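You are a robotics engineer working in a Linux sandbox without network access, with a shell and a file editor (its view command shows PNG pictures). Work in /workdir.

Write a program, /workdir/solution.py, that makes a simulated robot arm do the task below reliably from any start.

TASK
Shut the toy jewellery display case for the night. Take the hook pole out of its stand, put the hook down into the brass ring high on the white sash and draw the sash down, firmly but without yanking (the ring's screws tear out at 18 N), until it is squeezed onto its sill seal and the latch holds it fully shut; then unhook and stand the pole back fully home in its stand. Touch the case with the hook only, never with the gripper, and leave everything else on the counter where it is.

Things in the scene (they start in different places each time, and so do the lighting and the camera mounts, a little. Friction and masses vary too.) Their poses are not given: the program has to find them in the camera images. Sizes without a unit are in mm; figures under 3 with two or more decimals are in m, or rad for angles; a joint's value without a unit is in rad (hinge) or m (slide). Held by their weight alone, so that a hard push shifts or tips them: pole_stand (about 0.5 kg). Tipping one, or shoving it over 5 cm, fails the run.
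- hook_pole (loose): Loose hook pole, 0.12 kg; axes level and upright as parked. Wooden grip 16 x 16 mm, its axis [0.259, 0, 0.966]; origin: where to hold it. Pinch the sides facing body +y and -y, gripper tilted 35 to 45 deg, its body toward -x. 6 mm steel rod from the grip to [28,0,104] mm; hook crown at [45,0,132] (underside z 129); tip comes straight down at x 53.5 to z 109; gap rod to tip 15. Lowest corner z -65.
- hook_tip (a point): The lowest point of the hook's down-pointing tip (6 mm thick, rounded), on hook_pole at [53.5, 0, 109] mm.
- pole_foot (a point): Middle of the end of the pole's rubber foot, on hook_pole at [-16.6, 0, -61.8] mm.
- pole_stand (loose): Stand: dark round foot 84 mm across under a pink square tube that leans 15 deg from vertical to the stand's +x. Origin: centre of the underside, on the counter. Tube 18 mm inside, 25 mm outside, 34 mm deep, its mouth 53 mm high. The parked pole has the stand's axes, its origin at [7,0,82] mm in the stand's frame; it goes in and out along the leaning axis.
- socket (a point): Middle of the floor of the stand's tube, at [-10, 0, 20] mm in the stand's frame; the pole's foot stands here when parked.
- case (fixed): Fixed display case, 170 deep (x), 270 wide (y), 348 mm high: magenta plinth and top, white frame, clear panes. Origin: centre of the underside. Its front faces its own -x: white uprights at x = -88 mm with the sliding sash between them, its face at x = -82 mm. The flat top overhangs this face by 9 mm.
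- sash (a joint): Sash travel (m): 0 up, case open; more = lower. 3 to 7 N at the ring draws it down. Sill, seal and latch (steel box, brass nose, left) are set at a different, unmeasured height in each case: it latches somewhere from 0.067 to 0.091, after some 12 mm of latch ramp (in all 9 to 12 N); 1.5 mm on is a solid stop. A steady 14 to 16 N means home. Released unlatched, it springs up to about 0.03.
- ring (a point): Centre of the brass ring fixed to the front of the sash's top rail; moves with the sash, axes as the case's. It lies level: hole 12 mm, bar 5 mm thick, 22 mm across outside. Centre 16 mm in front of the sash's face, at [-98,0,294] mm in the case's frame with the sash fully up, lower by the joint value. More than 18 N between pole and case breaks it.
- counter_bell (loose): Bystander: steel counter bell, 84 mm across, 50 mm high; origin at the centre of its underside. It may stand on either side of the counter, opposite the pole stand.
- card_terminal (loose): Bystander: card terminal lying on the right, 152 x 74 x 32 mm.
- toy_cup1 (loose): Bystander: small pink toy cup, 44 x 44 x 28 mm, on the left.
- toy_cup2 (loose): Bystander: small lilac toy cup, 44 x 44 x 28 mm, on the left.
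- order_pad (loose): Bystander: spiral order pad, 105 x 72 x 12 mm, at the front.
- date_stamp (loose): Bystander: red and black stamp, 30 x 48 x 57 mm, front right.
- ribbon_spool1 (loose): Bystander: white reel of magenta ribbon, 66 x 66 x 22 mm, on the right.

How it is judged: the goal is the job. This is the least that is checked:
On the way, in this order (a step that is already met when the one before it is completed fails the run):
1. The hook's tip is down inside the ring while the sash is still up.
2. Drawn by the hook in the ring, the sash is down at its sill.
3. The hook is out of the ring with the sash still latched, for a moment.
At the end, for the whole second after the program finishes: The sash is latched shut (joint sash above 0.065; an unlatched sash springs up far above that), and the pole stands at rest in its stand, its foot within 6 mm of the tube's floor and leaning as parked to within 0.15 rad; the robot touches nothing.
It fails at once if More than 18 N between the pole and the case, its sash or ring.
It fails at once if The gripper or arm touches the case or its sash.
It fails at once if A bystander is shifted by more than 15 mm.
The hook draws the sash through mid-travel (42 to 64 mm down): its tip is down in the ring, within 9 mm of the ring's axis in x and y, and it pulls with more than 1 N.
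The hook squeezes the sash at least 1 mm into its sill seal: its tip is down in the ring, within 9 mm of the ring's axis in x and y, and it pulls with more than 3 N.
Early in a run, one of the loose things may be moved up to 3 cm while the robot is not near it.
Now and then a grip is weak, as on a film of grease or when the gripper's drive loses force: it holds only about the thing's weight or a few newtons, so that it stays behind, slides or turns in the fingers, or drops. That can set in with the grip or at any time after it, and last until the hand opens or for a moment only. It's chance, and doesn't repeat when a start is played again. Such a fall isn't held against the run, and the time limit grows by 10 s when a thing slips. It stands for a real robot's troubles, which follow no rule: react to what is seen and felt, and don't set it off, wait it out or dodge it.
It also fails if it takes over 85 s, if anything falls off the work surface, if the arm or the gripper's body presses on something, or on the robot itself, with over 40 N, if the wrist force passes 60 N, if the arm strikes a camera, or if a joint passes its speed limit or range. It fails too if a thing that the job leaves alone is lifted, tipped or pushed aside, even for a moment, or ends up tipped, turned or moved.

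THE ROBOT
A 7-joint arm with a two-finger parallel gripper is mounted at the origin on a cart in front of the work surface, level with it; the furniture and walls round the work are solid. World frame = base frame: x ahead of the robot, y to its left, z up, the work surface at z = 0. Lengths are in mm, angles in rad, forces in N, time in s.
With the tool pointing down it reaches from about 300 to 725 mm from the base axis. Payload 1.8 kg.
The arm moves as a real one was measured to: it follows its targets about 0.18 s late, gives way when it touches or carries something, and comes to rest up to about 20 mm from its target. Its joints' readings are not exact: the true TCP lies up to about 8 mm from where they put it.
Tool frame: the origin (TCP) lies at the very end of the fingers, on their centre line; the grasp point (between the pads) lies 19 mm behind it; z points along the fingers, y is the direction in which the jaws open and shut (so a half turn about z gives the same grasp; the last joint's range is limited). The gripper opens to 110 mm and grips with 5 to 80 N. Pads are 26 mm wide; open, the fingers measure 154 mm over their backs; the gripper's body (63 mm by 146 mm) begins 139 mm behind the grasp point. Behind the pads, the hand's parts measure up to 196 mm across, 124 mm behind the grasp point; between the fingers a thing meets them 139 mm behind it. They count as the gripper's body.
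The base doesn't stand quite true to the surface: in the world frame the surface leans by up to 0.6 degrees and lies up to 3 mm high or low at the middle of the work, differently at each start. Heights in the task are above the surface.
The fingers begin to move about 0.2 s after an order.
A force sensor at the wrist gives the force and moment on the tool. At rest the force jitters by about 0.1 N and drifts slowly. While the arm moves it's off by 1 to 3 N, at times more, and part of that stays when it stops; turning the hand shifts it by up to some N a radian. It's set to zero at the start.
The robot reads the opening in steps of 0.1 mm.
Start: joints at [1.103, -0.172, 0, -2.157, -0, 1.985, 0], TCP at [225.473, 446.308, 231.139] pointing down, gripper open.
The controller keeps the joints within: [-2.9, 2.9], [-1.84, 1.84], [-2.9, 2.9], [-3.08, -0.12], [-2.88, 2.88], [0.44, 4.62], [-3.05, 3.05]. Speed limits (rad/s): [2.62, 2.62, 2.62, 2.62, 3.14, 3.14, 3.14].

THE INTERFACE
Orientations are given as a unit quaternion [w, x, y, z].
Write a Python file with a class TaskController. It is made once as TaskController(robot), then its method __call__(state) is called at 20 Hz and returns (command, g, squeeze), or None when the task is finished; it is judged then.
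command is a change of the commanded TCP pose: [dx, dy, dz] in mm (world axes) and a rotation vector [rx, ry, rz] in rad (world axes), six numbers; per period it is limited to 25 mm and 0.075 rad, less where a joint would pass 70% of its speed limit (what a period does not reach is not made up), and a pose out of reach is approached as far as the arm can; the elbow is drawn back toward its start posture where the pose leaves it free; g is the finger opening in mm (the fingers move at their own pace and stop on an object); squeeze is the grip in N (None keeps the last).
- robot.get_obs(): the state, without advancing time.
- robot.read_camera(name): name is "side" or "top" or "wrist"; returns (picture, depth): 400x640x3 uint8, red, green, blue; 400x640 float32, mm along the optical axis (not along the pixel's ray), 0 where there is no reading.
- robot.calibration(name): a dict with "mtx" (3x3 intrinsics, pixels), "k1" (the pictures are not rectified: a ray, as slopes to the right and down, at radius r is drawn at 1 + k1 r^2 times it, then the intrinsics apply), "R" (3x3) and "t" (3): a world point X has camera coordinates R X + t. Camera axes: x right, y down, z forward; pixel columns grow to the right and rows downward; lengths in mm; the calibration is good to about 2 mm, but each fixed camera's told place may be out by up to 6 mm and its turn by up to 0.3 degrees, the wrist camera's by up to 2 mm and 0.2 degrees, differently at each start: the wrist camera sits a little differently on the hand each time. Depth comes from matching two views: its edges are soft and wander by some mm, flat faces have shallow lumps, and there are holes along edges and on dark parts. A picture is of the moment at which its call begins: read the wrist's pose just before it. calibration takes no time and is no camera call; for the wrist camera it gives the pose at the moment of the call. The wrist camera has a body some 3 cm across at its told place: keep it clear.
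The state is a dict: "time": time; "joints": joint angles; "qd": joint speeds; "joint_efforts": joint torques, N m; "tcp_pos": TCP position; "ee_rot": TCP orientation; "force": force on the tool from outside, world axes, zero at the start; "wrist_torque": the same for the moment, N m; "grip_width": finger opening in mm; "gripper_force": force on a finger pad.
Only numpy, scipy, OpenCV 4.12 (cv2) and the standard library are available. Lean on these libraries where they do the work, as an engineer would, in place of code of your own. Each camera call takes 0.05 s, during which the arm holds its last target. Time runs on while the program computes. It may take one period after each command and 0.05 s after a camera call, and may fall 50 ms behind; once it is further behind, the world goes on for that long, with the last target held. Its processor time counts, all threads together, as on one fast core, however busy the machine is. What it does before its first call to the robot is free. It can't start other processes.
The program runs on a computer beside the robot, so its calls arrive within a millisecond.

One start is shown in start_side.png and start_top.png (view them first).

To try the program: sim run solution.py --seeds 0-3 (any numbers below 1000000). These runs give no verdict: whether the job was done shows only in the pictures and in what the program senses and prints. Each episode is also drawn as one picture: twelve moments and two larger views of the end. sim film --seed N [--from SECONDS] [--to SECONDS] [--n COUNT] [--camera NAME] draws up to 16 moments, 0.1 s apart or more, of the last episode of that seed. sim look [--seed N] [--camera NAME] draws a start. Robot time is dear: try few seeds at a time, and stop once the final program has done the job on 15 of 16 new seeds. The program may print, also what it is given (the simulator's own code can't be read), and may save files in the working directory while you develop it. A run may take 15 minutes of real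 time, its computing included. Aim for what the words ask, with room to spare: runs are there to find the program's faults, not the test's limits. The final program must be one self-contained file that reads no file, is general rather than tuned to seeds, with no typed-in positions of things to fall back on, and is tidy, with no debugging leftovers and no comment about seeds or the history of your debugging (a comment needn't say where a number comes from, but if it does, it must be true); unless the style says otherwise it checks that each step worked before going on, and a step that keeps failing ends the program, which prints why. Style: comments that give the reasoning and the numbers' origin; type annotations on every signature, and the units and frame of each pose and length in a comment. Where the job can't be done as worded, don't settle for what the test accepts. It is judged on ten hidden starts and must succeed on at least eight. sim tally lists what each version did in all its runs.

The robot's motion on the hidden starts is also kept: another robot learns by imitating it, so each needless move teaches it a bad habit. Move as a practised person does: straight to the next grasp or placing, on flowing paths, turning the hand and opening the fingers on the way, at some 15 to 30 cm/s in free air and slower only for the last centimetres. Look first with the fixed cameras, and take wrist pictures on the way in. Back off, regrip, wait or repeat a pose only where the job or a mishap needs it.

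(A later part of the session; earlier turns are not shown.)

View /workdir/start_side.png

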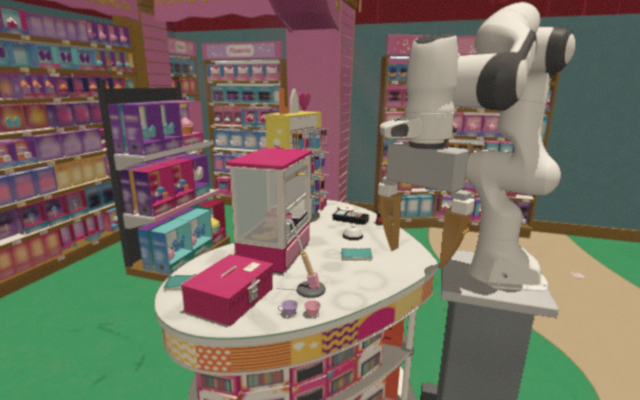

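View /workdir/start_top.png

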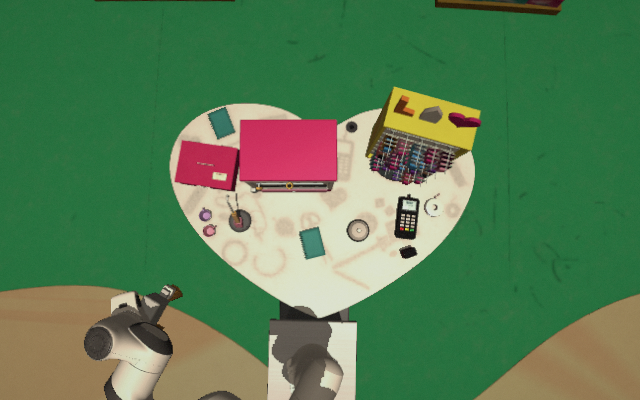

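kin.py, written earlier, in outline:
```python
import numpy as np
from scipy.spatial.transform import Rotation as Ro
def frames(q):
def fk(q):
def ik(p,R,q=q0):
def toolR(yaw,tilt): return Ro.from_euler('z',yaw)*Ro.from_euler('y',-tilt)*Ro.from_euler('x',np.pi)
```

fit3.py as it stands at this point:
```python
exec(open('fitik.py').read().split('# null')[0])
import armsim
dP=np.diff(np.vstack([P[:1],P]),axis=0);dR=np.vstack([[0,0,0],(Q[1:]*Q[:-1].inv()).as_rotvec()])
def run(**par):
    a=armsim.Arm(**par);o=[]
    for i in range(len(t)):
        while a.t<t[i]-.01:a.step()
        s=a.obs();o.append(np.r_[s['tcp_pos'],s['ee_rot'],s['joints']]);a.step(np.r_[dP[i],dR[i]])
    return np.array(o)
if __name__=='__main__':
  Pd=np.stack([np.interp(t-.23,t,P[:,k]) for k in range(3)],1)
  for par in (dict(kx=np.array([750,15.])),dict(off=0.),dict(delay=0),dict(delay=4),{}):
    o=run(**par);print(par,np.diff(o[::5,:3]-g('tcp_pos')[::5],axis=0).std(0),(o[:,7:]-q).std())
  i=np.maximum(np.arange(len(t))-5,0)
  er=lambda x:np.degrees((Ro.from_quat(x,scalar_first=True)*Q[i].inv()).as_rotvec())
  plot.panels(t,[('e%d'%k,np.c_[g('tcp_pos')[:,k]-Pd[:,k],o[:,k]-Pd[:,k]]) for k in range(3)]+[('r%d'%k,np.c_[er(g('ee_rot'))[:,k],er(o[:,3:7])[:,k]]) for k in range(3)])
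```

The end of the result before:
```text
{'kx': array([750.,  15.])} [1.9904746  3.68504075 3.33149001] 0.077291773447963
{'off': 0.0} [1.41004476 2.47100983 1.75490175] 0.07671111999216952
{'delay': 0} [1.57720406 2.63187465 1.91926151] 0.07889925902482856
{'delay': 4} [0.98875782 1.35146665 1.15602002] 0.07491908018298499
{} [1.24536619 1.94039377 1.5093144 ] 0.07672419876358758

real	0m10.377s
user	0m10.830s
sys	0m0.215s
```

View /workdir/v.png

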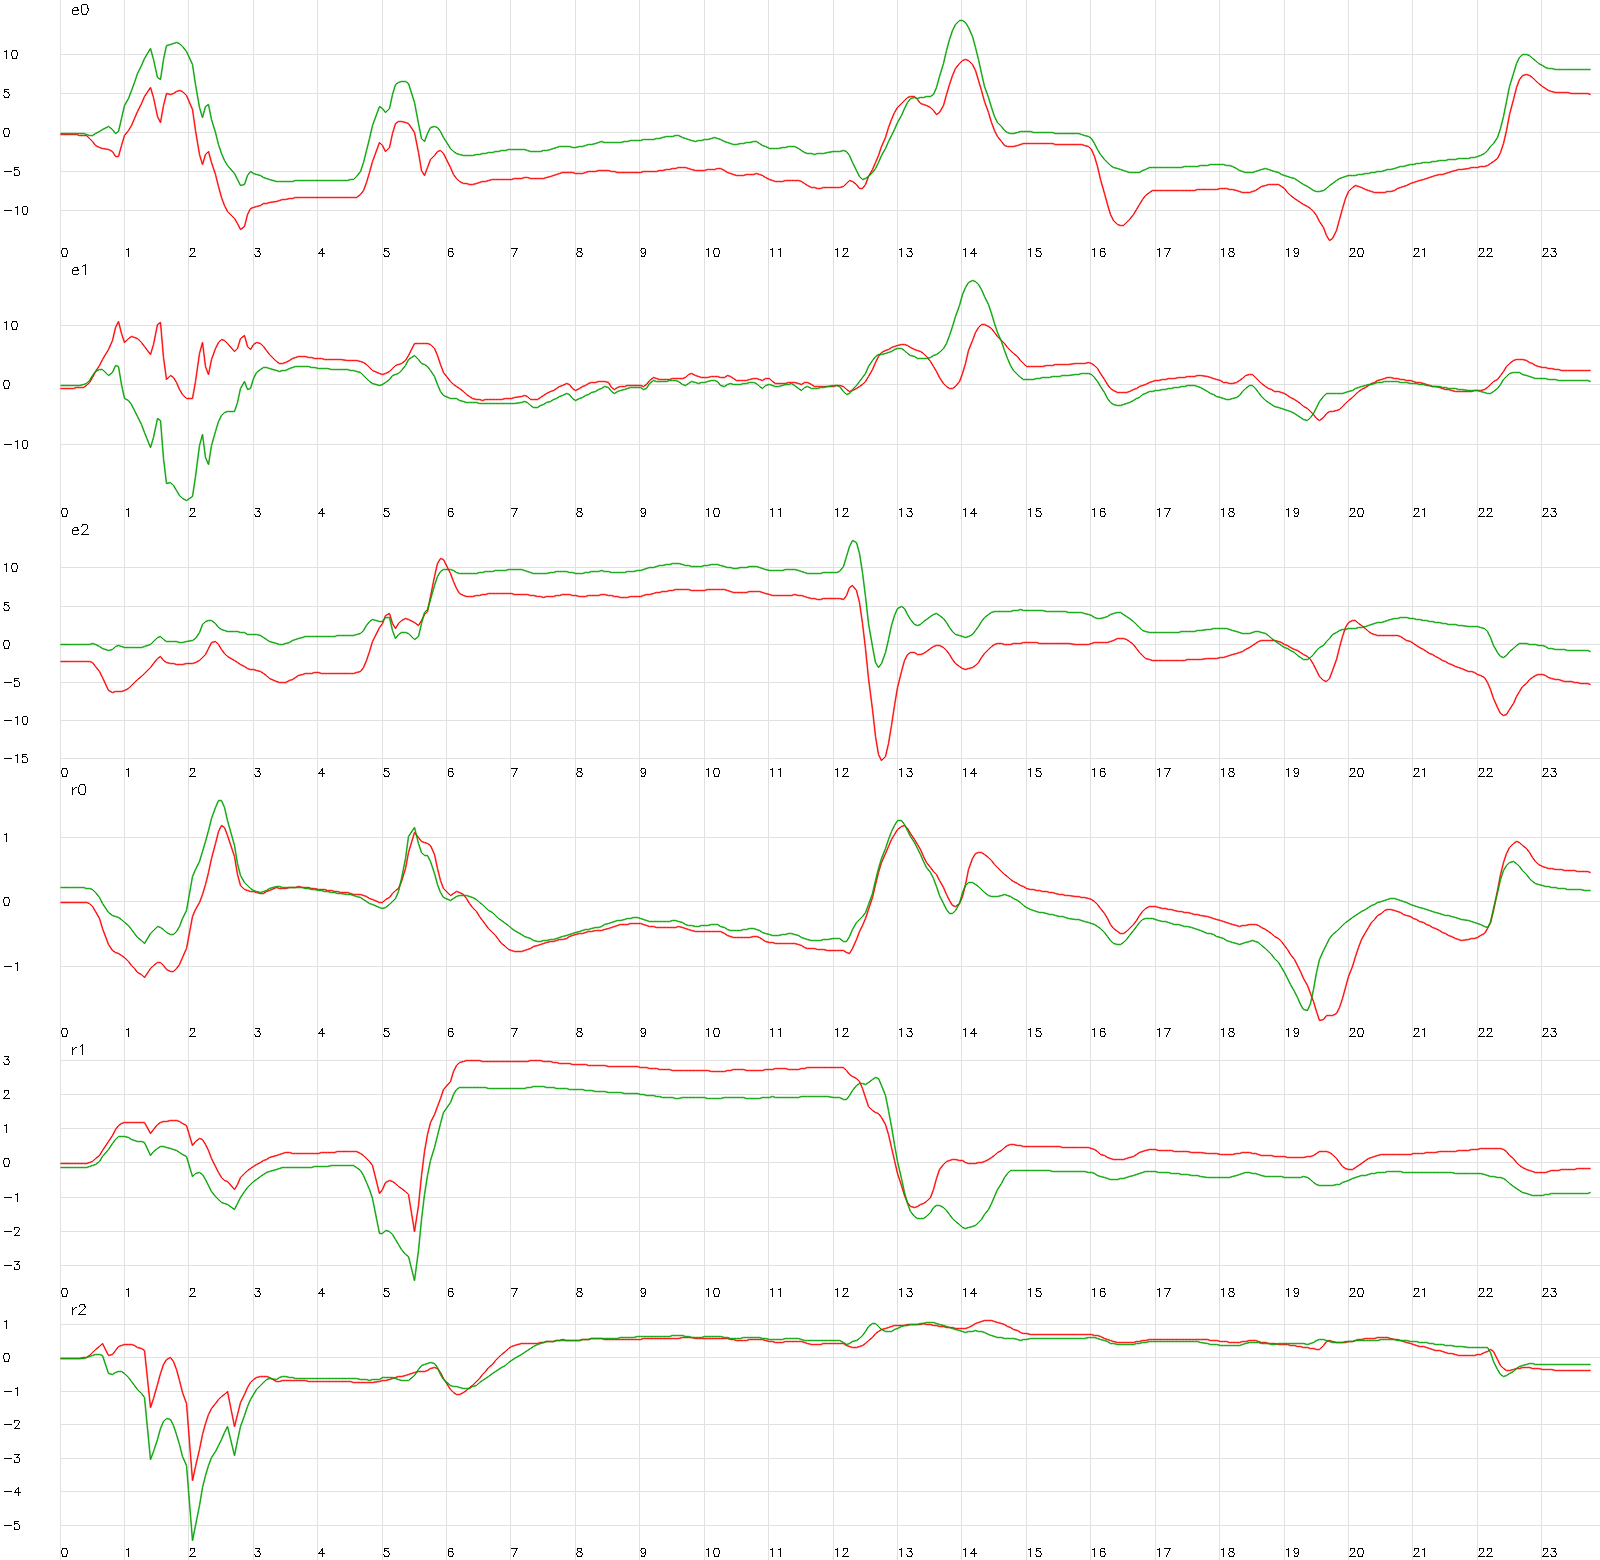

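```bash
cd /workdir; cat > fit4.py <<'E'
exec(open('fit3.py').read().split("if __name__")[0])
def par(x): return dict(kx=np.array([x[0]*400,x[1]*15]),dx=np.array([x[2]*37,x[3]*2]),delay=x[4]*5,f=armsim.PAR['f']*x[5],dq=armsim.PAR['dq']*x[6],kq=armsim.PAR['kq']*x[7],kn=np.array([0,x[8],x[9],5.8,x[10],.13,x[11]]))
def res(x):
    o=run(**par(x));e=np.c_[o[:,:3]-g('tcp_pos'),200*(Ro.from_quat(o[:,3:7],scalar_first=True)*Ro.from_quat(g('ee_rot'),scalar_first=True).inv()).as_rotvec()]
    return np.r_[(e[8:]-e[:-8]).ravel(),10*(o[:,7:]-q).ravel()]
r=least_squares(res,[1,1,1,1,1,1,1,1,1.05,.74,.42,.47],diff_step=.01,max_nfev=8,loss='soft_l1');print(r.x.round(2),r.fun.std());print(par(r.x))
E
time OMP_NUM_THREADS=1 python3 fit4.py
```

```text
[0.94 0.97 1.   1.03 1.12 0.95 1.08 0.93 0.99 0.7  0.68 0.33] 0.47049112068893106
{'kx': array([377.24876556,  14.60728813]), 'dx': array([37.04899464,  2.06351637]), 'delay': np.float64(5.601588212716127), 'f': array([0.75663454, 0.94579318, 0.85121386, 0.94579318, 0.8039242 ,
       0.47289659, 0.47289659]), 'dq': array([4.32995244, 6.49492866, 5.41244055, 5.41244055, 3.24746433,
       2.16497622, 1.08248811]), 'kq': array([37.26003092, 27.94502319, 46.57503865, 23.28751932, 32.60252705,
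       23.28751932,  9.31500773]), 'kn': array([0.        , 0.9882842 , 0.69743968, 5.8       , 0.67784692,
       0.13      , 0.33078236])}

real	1m40.290s
user	1m40.041s
sys	0m0.152s
```

```bash
cd /workdir; sed -i "s/delay=2,kn=.*/delay=5.5,kn=np.array([0,.99,.7,5.8,.68,.13,.33]))/" armsim.py
for s in 4 5 6 7 8 9 10 11 12 13 14 15; do sim look --seed $s --camera top; done >/dev/null
python3 -c "
import cv2,numpy as np
im=[cv2.resize(cv2.imread('pics/look_%d.png'%i)[70:300,160:490],None,fx=1.45,fy=1.45) for i in range(5,17)]
cv2.imwrite('v.png',np.vstack([np.hstack(im[i:i+4]) for i in (0,4,8)]))"
cat > t6.py <<'E'
import kin,numpy as np,armsim
from scipy.spatial.transform import Rotation as Ro
def path(wp):
    dP=[];dR=[];p,R=kin.fk(kin.q0)[0],Ro.from_matrix(kin.fk(kin.q0)[1]);idx=[]
    for P,Q,T in wp:
        n=int(T*20);dP+=[(P-p)/n]*n;dR+=[(Q*R.inv()).as_rotvec()/n]*n;p,R=P,Q;idx.append(len(dP)-1)
    return kin.iksim(dP,dR,armsim.PAR['kn']),idx
r=np.radians
def tcp(o,yaw,tilt): R=kin.toolR(yaw,r(tilt));return o+19*R.apply([0,0,1]),R
for st,sy in (([519,-156,82],-11),([515,240,82],10)):
 for ring in ([635,40],[635,110]):
  az=np.arctan2(ring[1],ring[0])
  for dy in (-25,-15,-5,0,5,15,25):
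    yaw=az+r(dy);o=np.r_[ring,185]-Ro.from_euler('z',yaw).apply([53.5,0,0]);s=np.array(st,float)
    q,i=path([(*tcp(s+[-45,0,100],r(sy),15),2.5),(*tcp(s,r(sy),38),2),(*tcp(s,r(sy),38),1),(*tcp(s+[12,0,45],r(sy),38),1.2),(*tcp(o,yaw,35),2.5),(*tcp(o-[0,0,30],yaw,35),2),(*tcp(o-[0,0,110],yaw,35),4)])
    print(st[1],ring[1],dy,'grasp',q[i[2]].round(1),'ext %.2f'%abs(q[i[3]]-q[i[2]]).max(),'top',q[i[4]].round(1),'bot',q[-1].round(1),'maxv %.2f'%(abs(np.diff(q[i[4]:],axis=0)).max()*20),'q4 %.2f'%q[:,3].min())
E
python3 t6.py
```

View /workdir/v.png

```text
-156 40 -25 grasp [ 1.2 -0.1 -1.6 -2.8  0.   3.5 -0.2] ext 0.95 top [-0.9 -0.3  1.1 -2.6 -0.1  2.9  0.7] bot [-1.6 -0.4  1.8 -2.6 -0.3  3.2  0.9] maxv 0.28 q4 -2.84
-156 40 -15 grasp [ 1.2 -0.1 -1.6 -2.8  0.   3.5 -0.2] ext 0.95 top [-0.6 -0.3  0.7 -2.6 -0.1  2.9  0.5] bot [-0.3  0.1  0.3 -2.5 -1.5  3.   1.6] maxv 0.35 q4 -2.84
-156 40 -5 grasp [ 1.2 -0.1 -1.6 -2.8  0.   3.5 -0.2] ext 0.95 top [-0.2 -0.2  0.3 -2.6 -0.   3.   0.1] bot [-0.2  0.1  0.1 -2.4 -1.6  3.2  1.6] maxv 0.59 q4 -2.84
-156 40 0 grasp [ 1.2 -0.1 -1.6 -2.8  0.   3.5 -0.2] ext 0.95 top [-0.  -0.2  0.1 -2.6  0.1  3.  -0.1] bot [-0.3  0.1  0.5 -2.7  0.5  3.3 -0.5] maxv 2.20 q4 -2.84
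-156 40 5 grasp [ 1.2 -0.1 -1.6 -2.8  0.   3.5 -0.2] ext 0.95 top [ 0.2 -0.2 -0.1 -2.6  0.2  3.  -0.3] bot [ 0.3  0.1 -0.1 -2.4  1.6  3.2 -1.6] maxv 0.50 q4 -2.84
-156 40 15 grasp [ 1.2 -0.1 -1.6 -2.8  0.   3.5 -0.2] ext 0.95 top [ 0.5 -0.2 -0.5 -2.6  0.3  2.9 -0.6] bot [ 0.3  0.1 -0.1 -2.5  1.5  3.  -1.6] maxv 0.26 q4 -2.84
-156 40 25 grasp [ 1.2 -0.1 -1.6 -2.8  0.   3.5 -0.2] ext 0.95 top [ 0.8 -0.3 -0.9 -2.5  0.4  2.8 -0.9] bot [ 0.2  0.1 -0.2 -2.5  1.3  2.9 -1.7] maxv 0.22 q4 -2.84
-156 110 -25 grasp [ 1.2 -0.1 -1.6 -2.8  0.   3.5 -0.2] ext 0.95 top [-0.8 -0.3  1.1 -2.5 -0.1  2.9  0.7] bot [-1.6 -0.4  1.9 -2.6 -0.1  3.2  0.8] maxv 0.24 q4 -2.84
-156 110 -15 grasp [ 1.2 -0.1 -1.6 -2.8  0.   3.5 -0.2] ext 0.95 top [-0.5 -0.2  0.8 -2.6 -0.1  2.9  0.5] bot [-0.1  0.1  0.2 -2.4 -1.5  3.   1.6] maxv 0.33 q4 -2.84
-156 110 -5 grasp [ 1.2 -0.1 -1.6 -2.8  0.   3.5 -0.2] ext 0.95 top [-0.1 -0.2  0.4 -2.6 -0.   3.   0.1] bot [-0.   0.1  0.  -2.4 -1.6  3.2  1.5] maxv 0.47 q4 -2.84
-156 110 0 grasp [ 1.2 -0.1 -1.6 -2.8  0.   3.5 -0.2] ext 0.95 top [ 0.1 -0.2  0.1 -2.6  0.1  3.  -0.1] bot [ 0.2  0.1 -0.  -2.7 -0.   3.3  0. ] maxv 0.08 q4 -2.84
-156 110 5 grasp [ 1.2 -0.1 -1.6 -2.8  0.   3.5 -0.2] ext 0.95 top [ 0.3 -0.2 -0.1 -2.6  0.2  3.  -0.3] bot [ 0.3  0.1  0.  -2.4  1.6  3.2 -1.5] maxv 0.41 q4 -2.84
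-156 110 15 grasp [ 1.2 -0.1 -1.6 -2.8  0.   3.5 -0.2] ext 0.95 top [ 0.6 -0.2 -0.5 -2.6  0.4  2.9 -0.7] bot [ 0.3  0.1 -0.1 -2.4  1.4  3.  -1.6] maxv 0.23 q4 -2.84
-156 110 25 grasp [ 1.2 -0.1 -1.6 -2.8  0.   3.5 -0.2] ext 0.95 top [ 0.9 -0.2 -0.9 -2.5  0.4  2.8 -0.9] bot [ 0.3  0.1 -0.1 -2.4  1.3  2.9 -1.7] maxv 0.20 q4 -2.84
240 40 -25 grasp [ 0.2  0.1  0.1 -2.5 -2.   3.   2.1] ext 0.40 top [ 0.1 -0.1  0.  -2.5 -0.9  2.8  1.3] bot [ 0.1  0.1 -0.  -2.4 -1.5  2.9  1.9] maxv 0.11 q4 -2.64
240 40 -15 grasp [ 0.2  0.1  0.1 -2.5 -2.   3.   2.1] ext 0.40 top [ 0.1 -0.2 -0.  -2.6 -0.8  2.9  1. ] bot [-0.   0.1  0.  -2.4 -1.7  3.   1.9] maxv 0.19 q4 -2.64
240 40 -5 grasp [ 0.2  0.1  0.1 -2.5 -2.   3.   2.1] ext 0.40 top [ 0.2 -0.2 -0.2 -2.6 -0.6  3.1  0.6] bot [-0.3  0.2  0.2 -2.4 -2.   3.1  2. ] maxv 0.46 q4 -2.65
240 40 0 grasp [ 0.2  0.1  0.1 -2.5 -2.   3.   2.1] ext 0.40 top [ 0.4 -0.2 -0.4 -2.7 -0.4  3.1  0.3] bot [-0.   0.1  0.1 -2.7  0.1  3.4 -0.1] maxv 0.68 q4 -2.70
240 40 5 grasp [ 0.2  0.1  0.1 -2.5 -2.   3.   2.1] ext 0.40 top [ 0.6 -0.2 -0.6 -2.7 -0.3  3.1  0.1] bot [ 2.2 -0.3 -2.1 -2.6  0.6  3.5 -0.7] maxv 0.68 q4 -2.69
240 40 15 grasp [ 0.2  0.1  0.1 -2.5 -2.   3.   2.1] ext 0.40 top [ 1.  -0.3 -1.1 -2.6 -0.2  3.  -0.3] bot [ 2.  -0.3 -2.  -2.6  0.3  3.4 -0.7] maxv 0.25 q4 -2.71
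240 40 25 grasp [ 0.2  0.1  0.1 -2.5 -2.   3.   2.1] ext 0.40 top [ 1.2 -0.4 -1.3 -2.6 -0.3  2.9 -0.4] bot [ 1.8 -0.4 -1.9 -2.6  0.1  3.3 -0.8] maxv 0.20 q4 -2.71
240 110 -25 grasp [ 0.2  0.1  0.1 -2.5 -2.   3.   2.1] ext 0.40 top [ 0.2 -0.1  0.1 -2.5 -0.9  2.8  1.3] bot [ 0.3  0.1 -0.  -2.4 -1.5  2.9  1.9] maxv 0.11 q4 -2.64
240 110 -15 grasp [ 0.2  0.1  0.1 -2.5 -2.   3.   2.1] ext 0.40 top [ 0.2 -0.1 -0.  -2.6 -0.8  2.9  1. ] bot [ 0.1  0.1 -0.  -2.4 -1.7  3.   1.9] maxv 0.18 q4 -2.64
240 110 -5 grasp [ 0.2  0.1  0.1 -2.5 -2.   3.   2.1] ext 0.40 top [ 0.3 -0.2 -0.2 -2.6 -0.5  3.1  0.5] bot [-0.2  0.2  0.2 -2.4 -2.   3.1  1.9] maxv 0.42 q4 -2.64
240 110 0 grasp [ 0.2  0.1  0.1 -2.5 -2.   3.   2.1] ext 0.40 top [ 0.5 -0.2 -0.3 -2.6 -0.3  3.1  0.2] bot [ 0.1  0.2  0.1 -2.7  0.1  3.4 -0.1] maxv 1.63 q4 -2.67
240 110 5 grasp [ 0.2  0.1  0.1 -2.5 -2.   3.   2.1] ext 0.40 top [ 0.7 -0.2 -0.6 -2.6 -0.1  3.1 -0. ] bot [ 2.4 -0.3 -2.1 -2.6  0.7  3.4 -0.8] maxv 0.99 q4 -2.67
240 110 15 grasp [ 0.2  0.1  0.1 -2.5 -2.   3.   2.1] ext 0.40 top [ 1.1 -0.3 -1.1 -2.6 -0.1  3.  -0.3] bot [ 2.1 -0.3 -2.  -2.6  0.3  3.3 -0.7] maxv 0.26 q4 -2.69
240 110 25 grasp [ 0.2  0.1  0.1 -2.5 -2.   3.   2.1] ext 0.40 top [ 1.3 -0.4 -1.3 -2.6 -0.2  3.  -0.5] bot [ 2.  -0.4 -2.  -2.6  0.1  3.3 -0.8] maxv 0.18 q4 -2.69
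```

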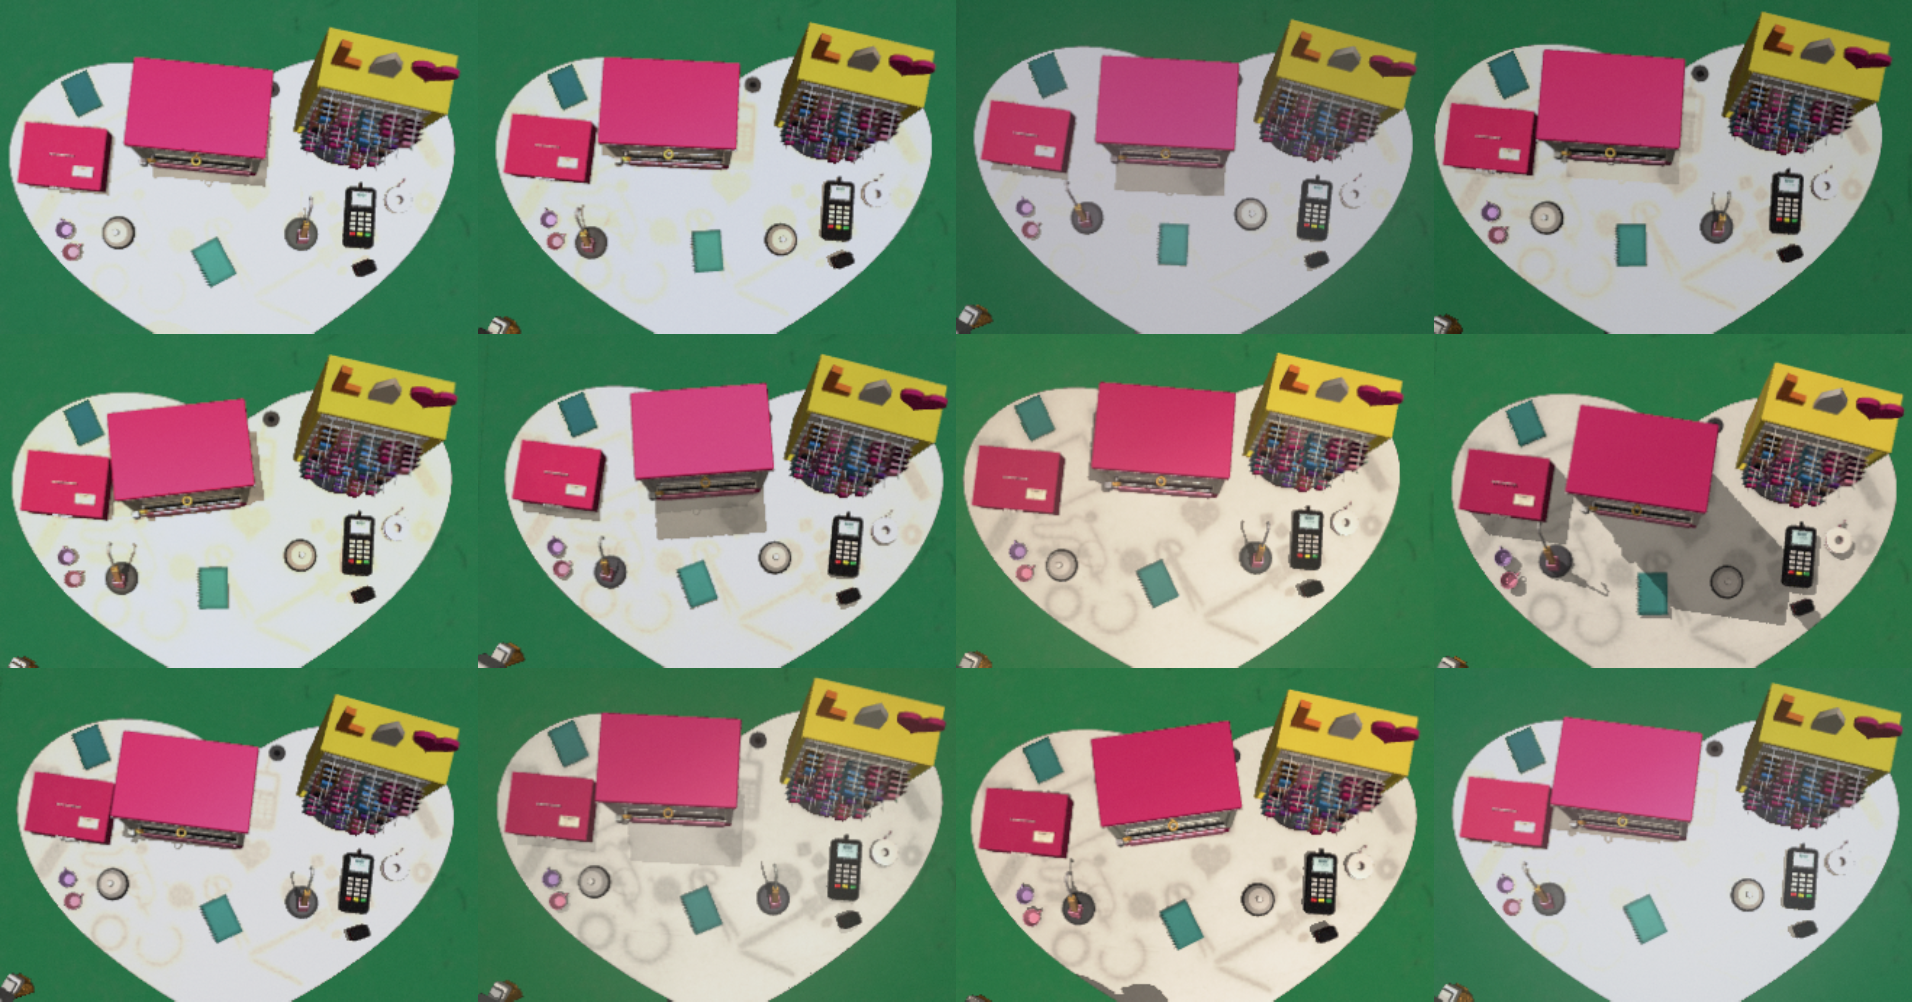

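```bash
cd /workdir; cat > servo_test.py <<'E'
import kin,numpy as np,armsim,sys,plot
from scipy.spatial.transform import Rotation as Ro
from scipy.interpolate import BSpline
KQ=np.array([40,30,50,25,35,25,10.]);KX=np.repeat([400,15.],3);FR=np.array([.8,1,.9,1,.85,.5,.5])
def pose(p,R): T=np.eye(4);T[:3,:3]=R;T[:3,3]=p;return T
def diff(A,B): return np.r_[A[:3,3]-B[:3,3],Ro.from_matrix(A[:3,:3]@B[:3,:3].T).as_rotvec()]
def plus(A,d): return pose(A[:3,3]+d[:3],Ro.from_rotvec(d[3:]).as_matrix()@A[:3,:3])
class Servo:
    def __init__(s,T,ki=2.,kp=0.,ff=.8,w=.002,ke=2.,lag=.2,vs=100,lead=0.):
        s.__dict__.update(locals());s.hist=[(-1,T),(0,T)];s.s=np.zeros(7);s.off=np.zeros(6);s.ref=T
    def cmd(s,st,ref):
        t=st['time'];T=pose(st['tcp_pos'],Ro.from_quat(st['ee_rot'],scalar_first=True).as_matrix())
        s.hist=s.hist[-12:]+[(t+1e-6,ref)];ts=[h[0] for h in s.hist];E=np.array([diff(h[1],T) for h in s.hist]);e=np.array([np.interp(t-s.lag,ts,E[:,k]) for k in range(6)])
        d=diff(ref,s.ref);s.ref=ref;s.e=e
        p,R,J=kin.fk(st['joints']+.15*st['qd']);Jm=J.copy();Jm[:3]/=1e3;Jf=Jm.copy();Jf[:3]+=np.cross(J[3:].T,-.241*R[:,2]).T
        K=np.diag(KQ)+Jf.T@(KX[:,None]*Jf);Ji=np.linalg.pinv(J)
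        sp=np.linalg.norm(d[:3])*20;g=1/(1+(sp/s.vs)**2)
        dq=Ji@(d+s.ke*e*.05*g)+(np.eye(7)-Ji@J)@st['qd']*.05
        s.s=np.clip(s.s+dq/s.w,-1,1)
        off=J@np.linalg.solve(K,s.ff*FR*s.s)+s.kp*g*e+s.lead*d*20
        out=d+s.ki*g*e*.05+off-s.off;s.off=off
        return out
def glide(W,V,acc=500):
    n=len(W);k=min(2,n-1);B=BSpline(np.r_[[0]*k,np.linspace(0,1,n-k+1),[1]*k],np.eye(n),k);D=np.array([diff(w,W[0]) for w in W])
    u=np.linspace(0,1,200);X=B(u)@D;ds=np.linalg.norm(np.diff(X,axis=0)*[1,1,1,250,250,250],axis=1);v=np.exp(B(u)@np.log(V));v[0]=v[-1]=0
    for i in range(199):v[i+1]=min(v[i+1],np.sqrt(v[i]**2+2*acc*ds[i]))
    for i in range(198,-1,-1):v[i]=min(v[i],np.sqrt(v[i+1]**2+2*acc*ds[i]))
    T=np.r_[0,np.cumsum(2*ds/(v[1:]+v[:-1]))]
    for t in np.arange(.05,T[-1]+.05,.05): yield plus(W[0],B(np.interp(t,T,u))@D)
r=np.radians
def tcp(o,yaw,tilt): R=kin.toolR(yaw,r(tilt));return pose(o+19*R.apply([0,0,1]),R.as_matrix())
def episode(st,sy,ring,show=False,fs=1,**kw):
    a=armsim.Arm(f=armsim.PAR['f']*fs);T0=pose(*kin.fk(kin.q0)[:2]);S=Servo(T0,**kw);Z=Ro.from_euler('z',r(sy));o=np.array(st,float);sy=r(sy);ax=Z.apply([.259,0,.966])
    yaw=np.arctan2(ring[1],ring[0])+r(20)*np.sign(sy-np.arctan2(st[1],st[0]));ro=np.r_[ring,185]-Ro.from_euler('z',yaw).apply([53.5,0,0]);Y=Ro.from_euler('z',yaw)
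    P=lambda h,t=38:tcp(o+ax*h,sy,t);Q=lambda x,z:tcp(ro+Y.apply([x,0,z]),yaw,38)
    segs=[([T0,tcp(np.array([450,(st[1]+446)/2,220]),(sy+1.1)/2,8),tcp(o+Z.apply([-40,0,110]),sy,18),tcp(o+Z.apply([-20,0,30]),sy,35),P(0,35)],[300,300,200,80,30],1.),
      ([P(0,35),P(20,37),P(40),P(70),Q(-60,15),Q(-25,12),Q(0,10)],[40,50,80,200,200,80,30],.3),([Q(0,10),Q(0,-110)],[30,30],.5),([Q(0,-110),Q(0,-80),Q(-20,-78),Q(-50,-60),P(70),P(48),P(38)],[40,40,150,200,120,50,25],.3),([P(38),P(0)],[30,30],.3)]
    L=[];idx=[]
    for W,V,h in segs:
        for ref in list(glide(W,V))+[W[-1]]*int(h*20):
            s=a.obs();c=S.cmd(s,ref);a.step(c);L.append(np.r_[s['time'],S.e,s['joints'],s['tcp_pos']])
        idx.append(len(L))
    L=np.array(L);E=L[:,1:4];foot=E+np.cross(L[:,4:7],Z.apply([-28,0,-47]));lat=np.linalg.norm(foot-np.outer(foot@ax,ax),axis=1);tip=E+np.cross(L[:,4:7],Y.apply([42,0,124]));tl=np.linalg.norm(tip[:,:2],axis=1)
    if show: plot.panels(L[:,0],[('e',E),('r',np.degrees(L[:,4:7])),('lat',np.clip(np.c_[lat,tl],0,5)),('q',L[:,7:14]),('p',L[:,14:])])
    return [np.linalg.norm(E[idx[0]-14:idx[0]],axis=1).max(),lat[idx[0]:idx[0]+20].max(),tl[idx[1]:idx[1]+15].max(),tl[idx[1]+15:idx[2]].max(),tl[idx[2]:idx[2]+20].max(),lat[idx[3]:idx[3]+10].max(),lat[idx[3]+10:].max(),L[:,10].min()]
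SC=[([519,-156,82],-11,[635,40]),([515,250,82],10,[635,100]),([500,-170,82],8,[640,80]),([525,260,82],-5,[635,30]),([500,240,82],18,[630,60]),([530,-160,82],-2,[635,100])]
def ev(kw): return kw,np.array([episode(*s,fs=(.85,1.15)[i%2],**kw) for i,s in enumerate(SC)])
if __name__=='__main__':
    from multiprocessing import Pool
    for kw,R in Pool(4).map(ev,eval(sys.argv[1])): print(kw,R.mean(0).round(1),R.max(0).round(1))
E
time OMP_NUM_THREADS=1 python3 servo_test.py "[dict(ff=0),dict(ff=0,ki=4,kp=.7),{},dict(w=.005),dict(w=.001),dict(ff=.6),dict(ki=3,kp=.5),dict(ki=4,kp=1),dict(ki=3,kp=.5,ke=0),dict(ki=3,kp=.5,ke=5),dict(ki=3,kp=.5,lag=.23),dict(ki=3,kp=.5,lag=.17)]"
```

```text
{'ff': 0} [ 3.8  7.2  2.8  3.7  9.8  3.5  3.5 -2.8] [ 5.8  9.7  4.4  6.8 12.9  7.6  7.7 -2.7]
{'ff': 0, 'ki': 4, 'kp': 0.7} [ 2.8  5.2  2.4  3.1  6.7  2.6  2.5 -2.8] [ 5.8  7.1  3.2  3.8  9.1  5.8  5.2 -2.7]
{} [ 2.6  2.7  2.3  1.6  3.4  1.8  1.9 -2.8] [ 3.6  4.3  2.8  2.1  5.4  2.9  3.7 -2.7]
{'w': 0.005} [ 2.8  2.8  2.5  2.2  3.7  2.   2.4 -2.8] [ 3.9  4.   2.9  3.2  5.5  3.3  4.9 -2.7]
{'w': 0.001} [ 2.5  2.8  2.2  1.4  3.5  1.8  1.8 -2.8] [ 3.2  4.4  2.7  2.1  5.4  2.8  3.5 -2.7]
{'ff': 0.6} [ 2.8  4.4  2.4  1.9  5.2  2.3  2.3 -2.8] [ 4.3  6.6  2.8  2.9  7.5  4.7  4.5 -2.7]
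{'ki': 3, 'kp': 0.5} [ 2.1  1.9  1.5  1.4  2.6  1.7  2.  -2.8] [ 3.5  3.   1.9  2.   4.1  2.3  3.7 -2.7]
{'ki': 4, 'kp': 1} [ 2.4  1.6  1.3  1.5  2.   1.6  2.6 -2.8] [ 3.3  2.1  1.5  2.   3.2  2.4  3.9 -2.7]
{'ki': 3, 'kp': 0.5, 'ke': 0} [ 2.4  2.5  1.8  2.1  2.9  1.9  2.2 -2.8] [ 3.5  3.2  2.4  2.9  4.1  2.3  4.7 -2.7]
{'ki': 3, 'kp': 0.5, 'ke': 5} [ 1.8  2.2  1.2  1.5  2.6  1.5  2.  -2.8] [ 3.3  3.4  1.7  2.2  4.3  2.4  3.3 -2.7]
{'ki': 3, 'kp': 0.5, 'lag': 0.23} [ 1.7  1.9  1.2  1.5  2.3  1.4  2.1 -2.8] [ 3.   3.   2.   2.   3.9  2.8  5.  -2.7]
{'ki': 3, 'kp': 0.5, 'lag': 0.17} [ 2.5  1.9  2.2  1.4  3.9  2.1  2.2 -2.8] [ 3.7  2.9  2.7  2.1  4.4  3.3  3.2 -2.7]

real	0m32.585s
user	1m58.684s
sys	0m0.288s
```

```bash
cd /workdir; OMP_NUM_THREADS=1 python3 -c "
from servo_test import *
print(np.round(episode(*SC[0],show=True,ki=3,kp=.8,ke=5,lag=.22),1))"
```

View /workdir/v.png

```text
[ 3.2  1.3  2.1  0.9  1.9  1.9  3.7 -2.9]
```

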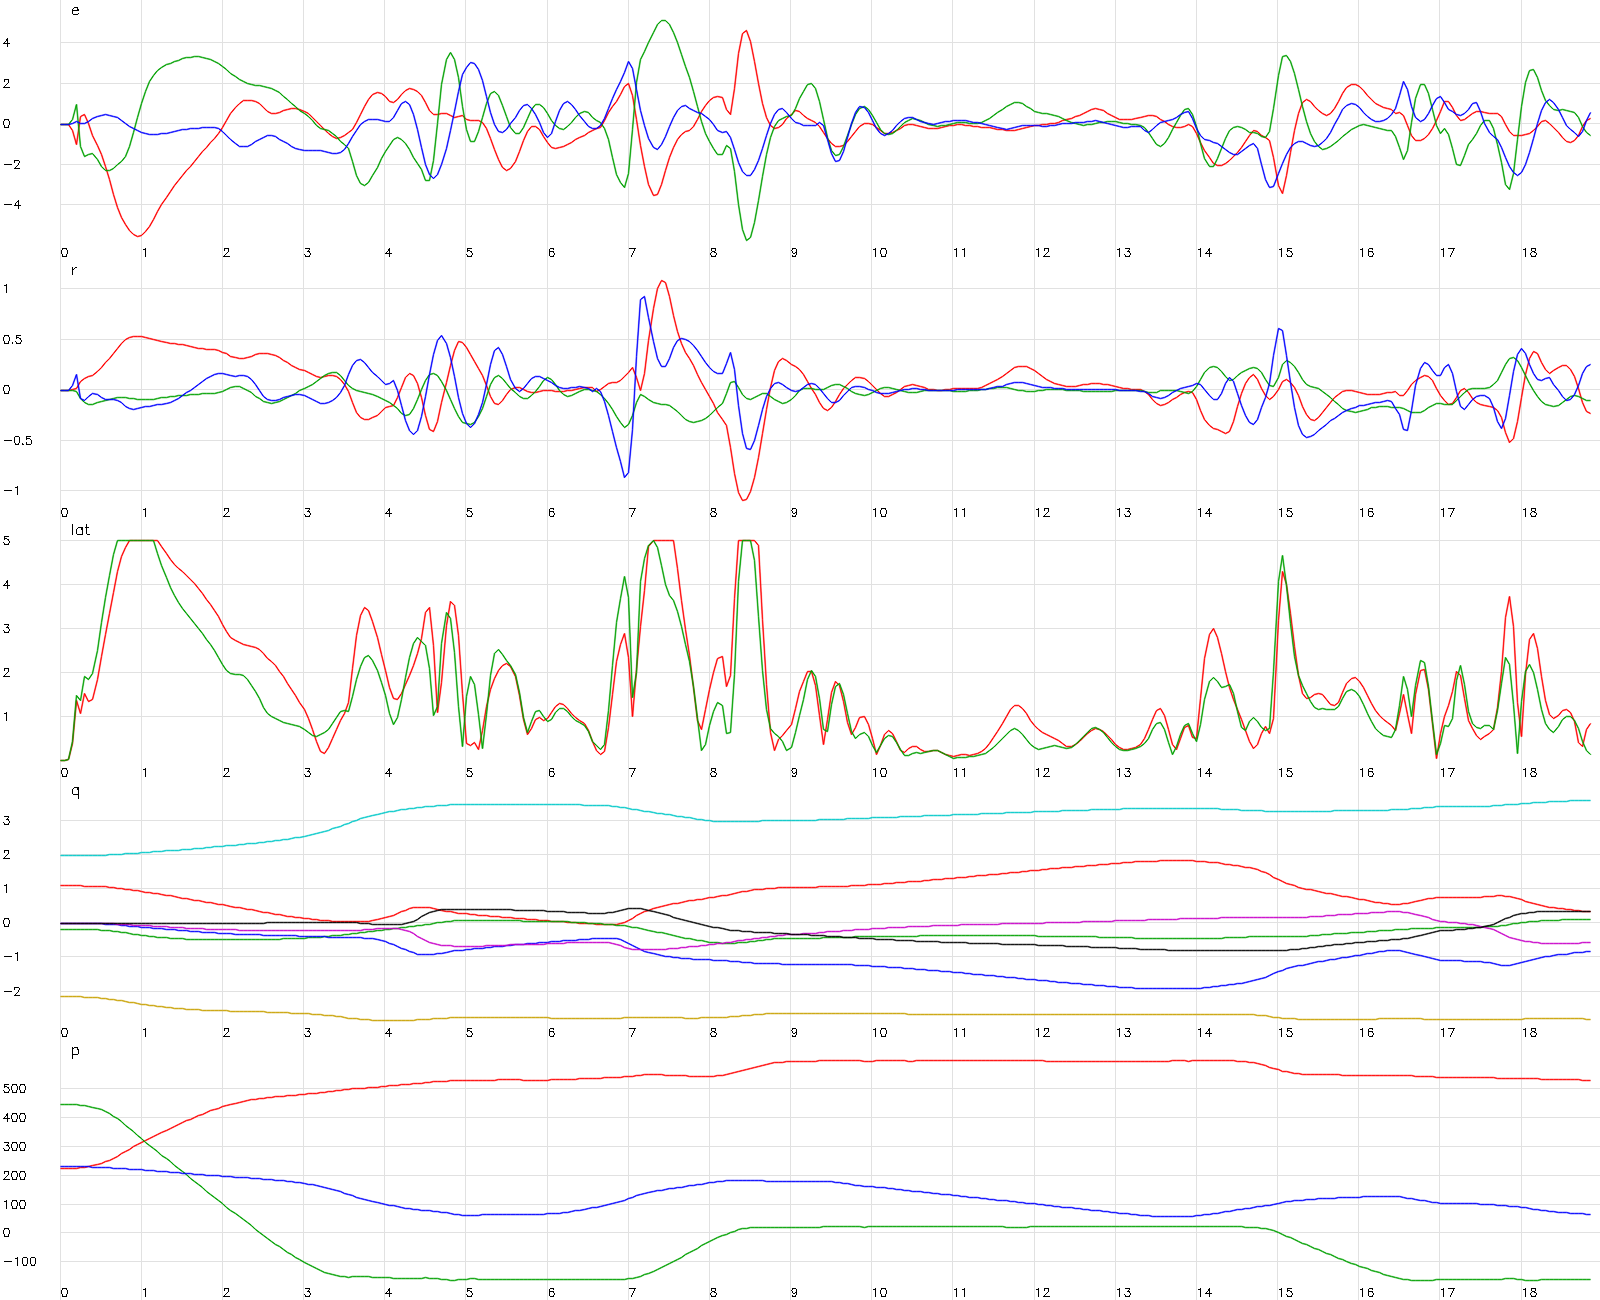

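```bash
cd /workdir; python3 - <<'E'
s=open('servo_test.py').read()
s=s.replace("lead=0.):","lead=0.,kd=0.,qv=9.):").replace("d=diff(ref,s.ref);s.ref=ref;s.e=e","d=diff(ref,s.ref);s.ref=ref;de=(e-getattr(s,'e',e))*20;s.e=e")
s=s.replace("+s.lead*d*20","+s.lead*d*20+s.kd*g*de").replace("        sp=np.lin","        s.Ji=Ji\n        sp=np.lin")
s=s.replace("def glide(W,V,acc=500):","def glide(W,V,S,acc=500):")
s=s.replace("    for t in np.arange(.05,T[-1]+.05,.05): yield plus(W[0],B(np.interp(t,T,u))@D)","""    t=0;at=lambda t:plus(W[0],B(np.interp(t,T,u))@D);rate=1
    while t<T[-1]:
        if hasattr(S,'Ji'):
            vv=np.interp(t,T,v);lim=min(1.4,S.qv*max(1,vv/60));w=abs(S.Ji@diff(at(t+.05),at(t))).max()*20;rate=min(1,rate+.1,lim/max(w,1e-6))
        t+=.05*rate;yield at(t)""")
s=s.replace("for ref in list(glide(W,V))+[W[-1]]*int(h*20):","for ref in __import__('itertools').chain(glide(W,V,S),[W[-1]]*int(h*20)):").replace("L[:,10].min()]","L[:,10].min(),L[-1,0]]")
open('servo_test.py','w').write(s)
E
time OMP_NUM_THREADS=1 python3 servo_test.py "[dict(dict(ki=3,kp=.5,ke=4,lag=.22,qv=.5),**k) for k in [{},dict(qv=.3),dict(kd=.05),dict(kd=.1),dict(kd=.1,kp=1),dict(kd=.1,kp=1,ki=5),dict(kd=.15,kp=1.5,ki=6),dict(kd=.1,kp=1,ki=5,ff=.65),dict(kd=.1,kp=1,ki=5,vs=300),dict(kd=.1,kp=1,ki=5,ke=2),dict(kd=.1,kp=1,ki=5,w=.004),dict(kd=.1,kp=1,ki=5,vs=1000,lag=.2),dict(kd=.2,kp=2,ki=8,vs=1000),dict(kd=.1,kp=1,ki=5,vs=1000,lag=.15,lead=.06),dict(kd=.1,kp=1,ki=3,vs=1000),dict(kd=.15,kp=1,ki=5,vs=1000)]]"
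```

```text
{'ki': 3, 'kp': 0.5, 'ke': 4, 'lag': 0.22, 'qv': 0.5} [ 1.7  1.8  1.   1.4  2.4  1.3  1.7 -2.8 18.9] [ 2.3  3.   1.6  2.5  4.1  1.8  2.7 -2.7 20.1]
{'ki': 3, 'kp': 0.5, 'ke': 4, 'lag': 0.22, 'qv': 0.3} [ 1.8  1.6  1.   1.4  2.4  1.3  1.9 -2.8 20.7] [ 2.5  2.9  1.6  2.1  4.1  3.1  4.  -2.7 22.3]
{'ki': 3, 'kp': 0.5, 'ke': 4, 'lag': 0.22, 'qv': 0.5, 'kd': 0.05} [ 1.6  1.7  1.2  1.2  2.3  1.2  1.6 -2.8 18.9] [ 2.1  2.7  1.4  1.6  3.8  2.   2.5 -2.7 20.1]
{'ki': 3, 'kp': 0.5, 'ke': 4, 'lag': 0.22, 'qv': 0.5, 'kd': 0.1} [ 1.5  1.7  1.4  1.1  2.2  1.3  1.7 -2.8 18.9] [ 2.   2.6  1.6  1.5  3.6  1.7  3.3 -2.7 20.1]
{'ki': 3, 'kp': 1, 'ke': 4, 'lag': 0.22, 'qv': 0.5, 'kd': 0.1} [ 1.5  1.6  1.4  1.3  1.9  1.6  1.7 -2.8 18.9] [ 2.2  2.3  1.9  1.9  3.3  3.   3.9 -2.7 20. ]
{'ki': 5, 'kp': 1, 'ke': 4, 'lag': 0.22, 'qv': 0.5, 'kd': 0.1} [ 1.7  1.5  1.5  1.4  1.8  1.4  1.8 -2.8 18.9] [ 2.4  2.   2.3  1.8  2.8  2.3  3.9 -2.7 20. ]
{'ki': 6, 'kp': 1.5, 'ke': 4, 'lag': 0.22, 'qv': 0.5, 'kd': 0.15} [ 6.4  5.2  5.7  8.2  9.2  3.1  4.9 -2.8 18.9] [12.4 10.6 10.4 13.5 23.6  4.4  7.8 -2.7 20. ]
{'ki': 5, 'kp': 1, 'ke': 4, 'lag': 0.22, 'qv': 0.5, 'kd': 0.1, 'ff': 0.65} [ 1.6  1.8  1.6  1.4  2.5  1.7  1.8 -2.8 18.9] [ 2.4  2.9  2.3  1.8  4.   3.3  3.6 -2.7 20. ]
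{'ki': 5, 'kp': 1, 'ke': 4, 'lag': 0.22, 'qv': 0.5, 'kd': 0.1, 'vs': 300} [ 1.5  1.2  2.   1.8  2.   1.5  2.1 -2.8 18.9] [ 2.2  1.5  3.3  2.4  2.7  2.1  3.5 -2.7 20. ]
{'ki': 5, 'kp': 1, 'ke': 2, 'lag': 0.22, 'qv': 0.5, 'kd': 0.1} [ 1.7  1.5  1.3  1.5  1.8  1.5  1.7 -2.8 18.9] [ 2.7  2.1  1.9  2.   2.8  2.9  3.  -2.7 20. ]
{'ki': 5, 'kp': 1, 'ke': 4, 'lag': 0.22, 'qv': 0.5, 'kd': 0.1, 'w': 0.004} [ 1.8  1.6  1.3  1.4  1.8  1.6  1.8 -2.8 18.9] [ 3.   1.9  1.9  1.6  2.8  2.9  3.6 -2.7 20. ]
{'ki': 5, 'kp': 1, 'ke': 4, 'lag': 0.2, 'qv': 0.5, 'kd': 0.1, 'vs': 1000} [ 2.   1.1  2.   2.1  2.1  1.8  2.4 -2.8 18.9] [ 2.4  1.4  3.7  2.5  2.5  2.3  3.6 -2.7 20. ]
{'ki': 8, 'kp': 2, 'ke': 4, 'lag': 0.22, 'qv': 0.5, 'kd': 0.2, 'vs': 1000} [24.2 19.8 21.5 30.  29.4 21.  35.5 -2.8 18.6] [38.6 46.4 32.3 40.8 38.1 38.4 51.4 -2.7 19.8]
{'ki': 5, 'kp': 1, 'ke': 4, 'lag': 0.15, 'qv': 0.5, 'kd': 0.1, 'vs': 1000, 'lead': 0.06} [ 1.9  1.4  2.6  2.2  2.2  2.   2.  -2.8 19. ] [ 2.3  2.3  3.6  2.9  2.8  3.3  3.2 -2.7 20.1]
{'ki': 3, 'kp': 1, 'ke': 4, 'lag': 0.22, 'qv': 0.5, 'kd': 0.1, 'vs': 1000} [ 1.7  1.5  1.7  1.9  2.1  1.7  1.9 -2.8 18.9] [ 2.6  2.1  2.9  2.4  3.1  2.4  2.8 -2.7 20. ]
{'ki': 5, 'kp': 1, 'ke': 4, 'lag': 0.22, 'qv': 0.5, 'kd': 0.15, 'vs': 1000} [ 8.5  8.7 12.6 17.7 13.3  7.1  8.4 -2.8 18.8] [29.7 35.5 26.6 33.5 22.8 26.9 33.9 -2.7 20.2]

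real	1m7.125s
user	4m7.884s
sys	0m0.867s
```

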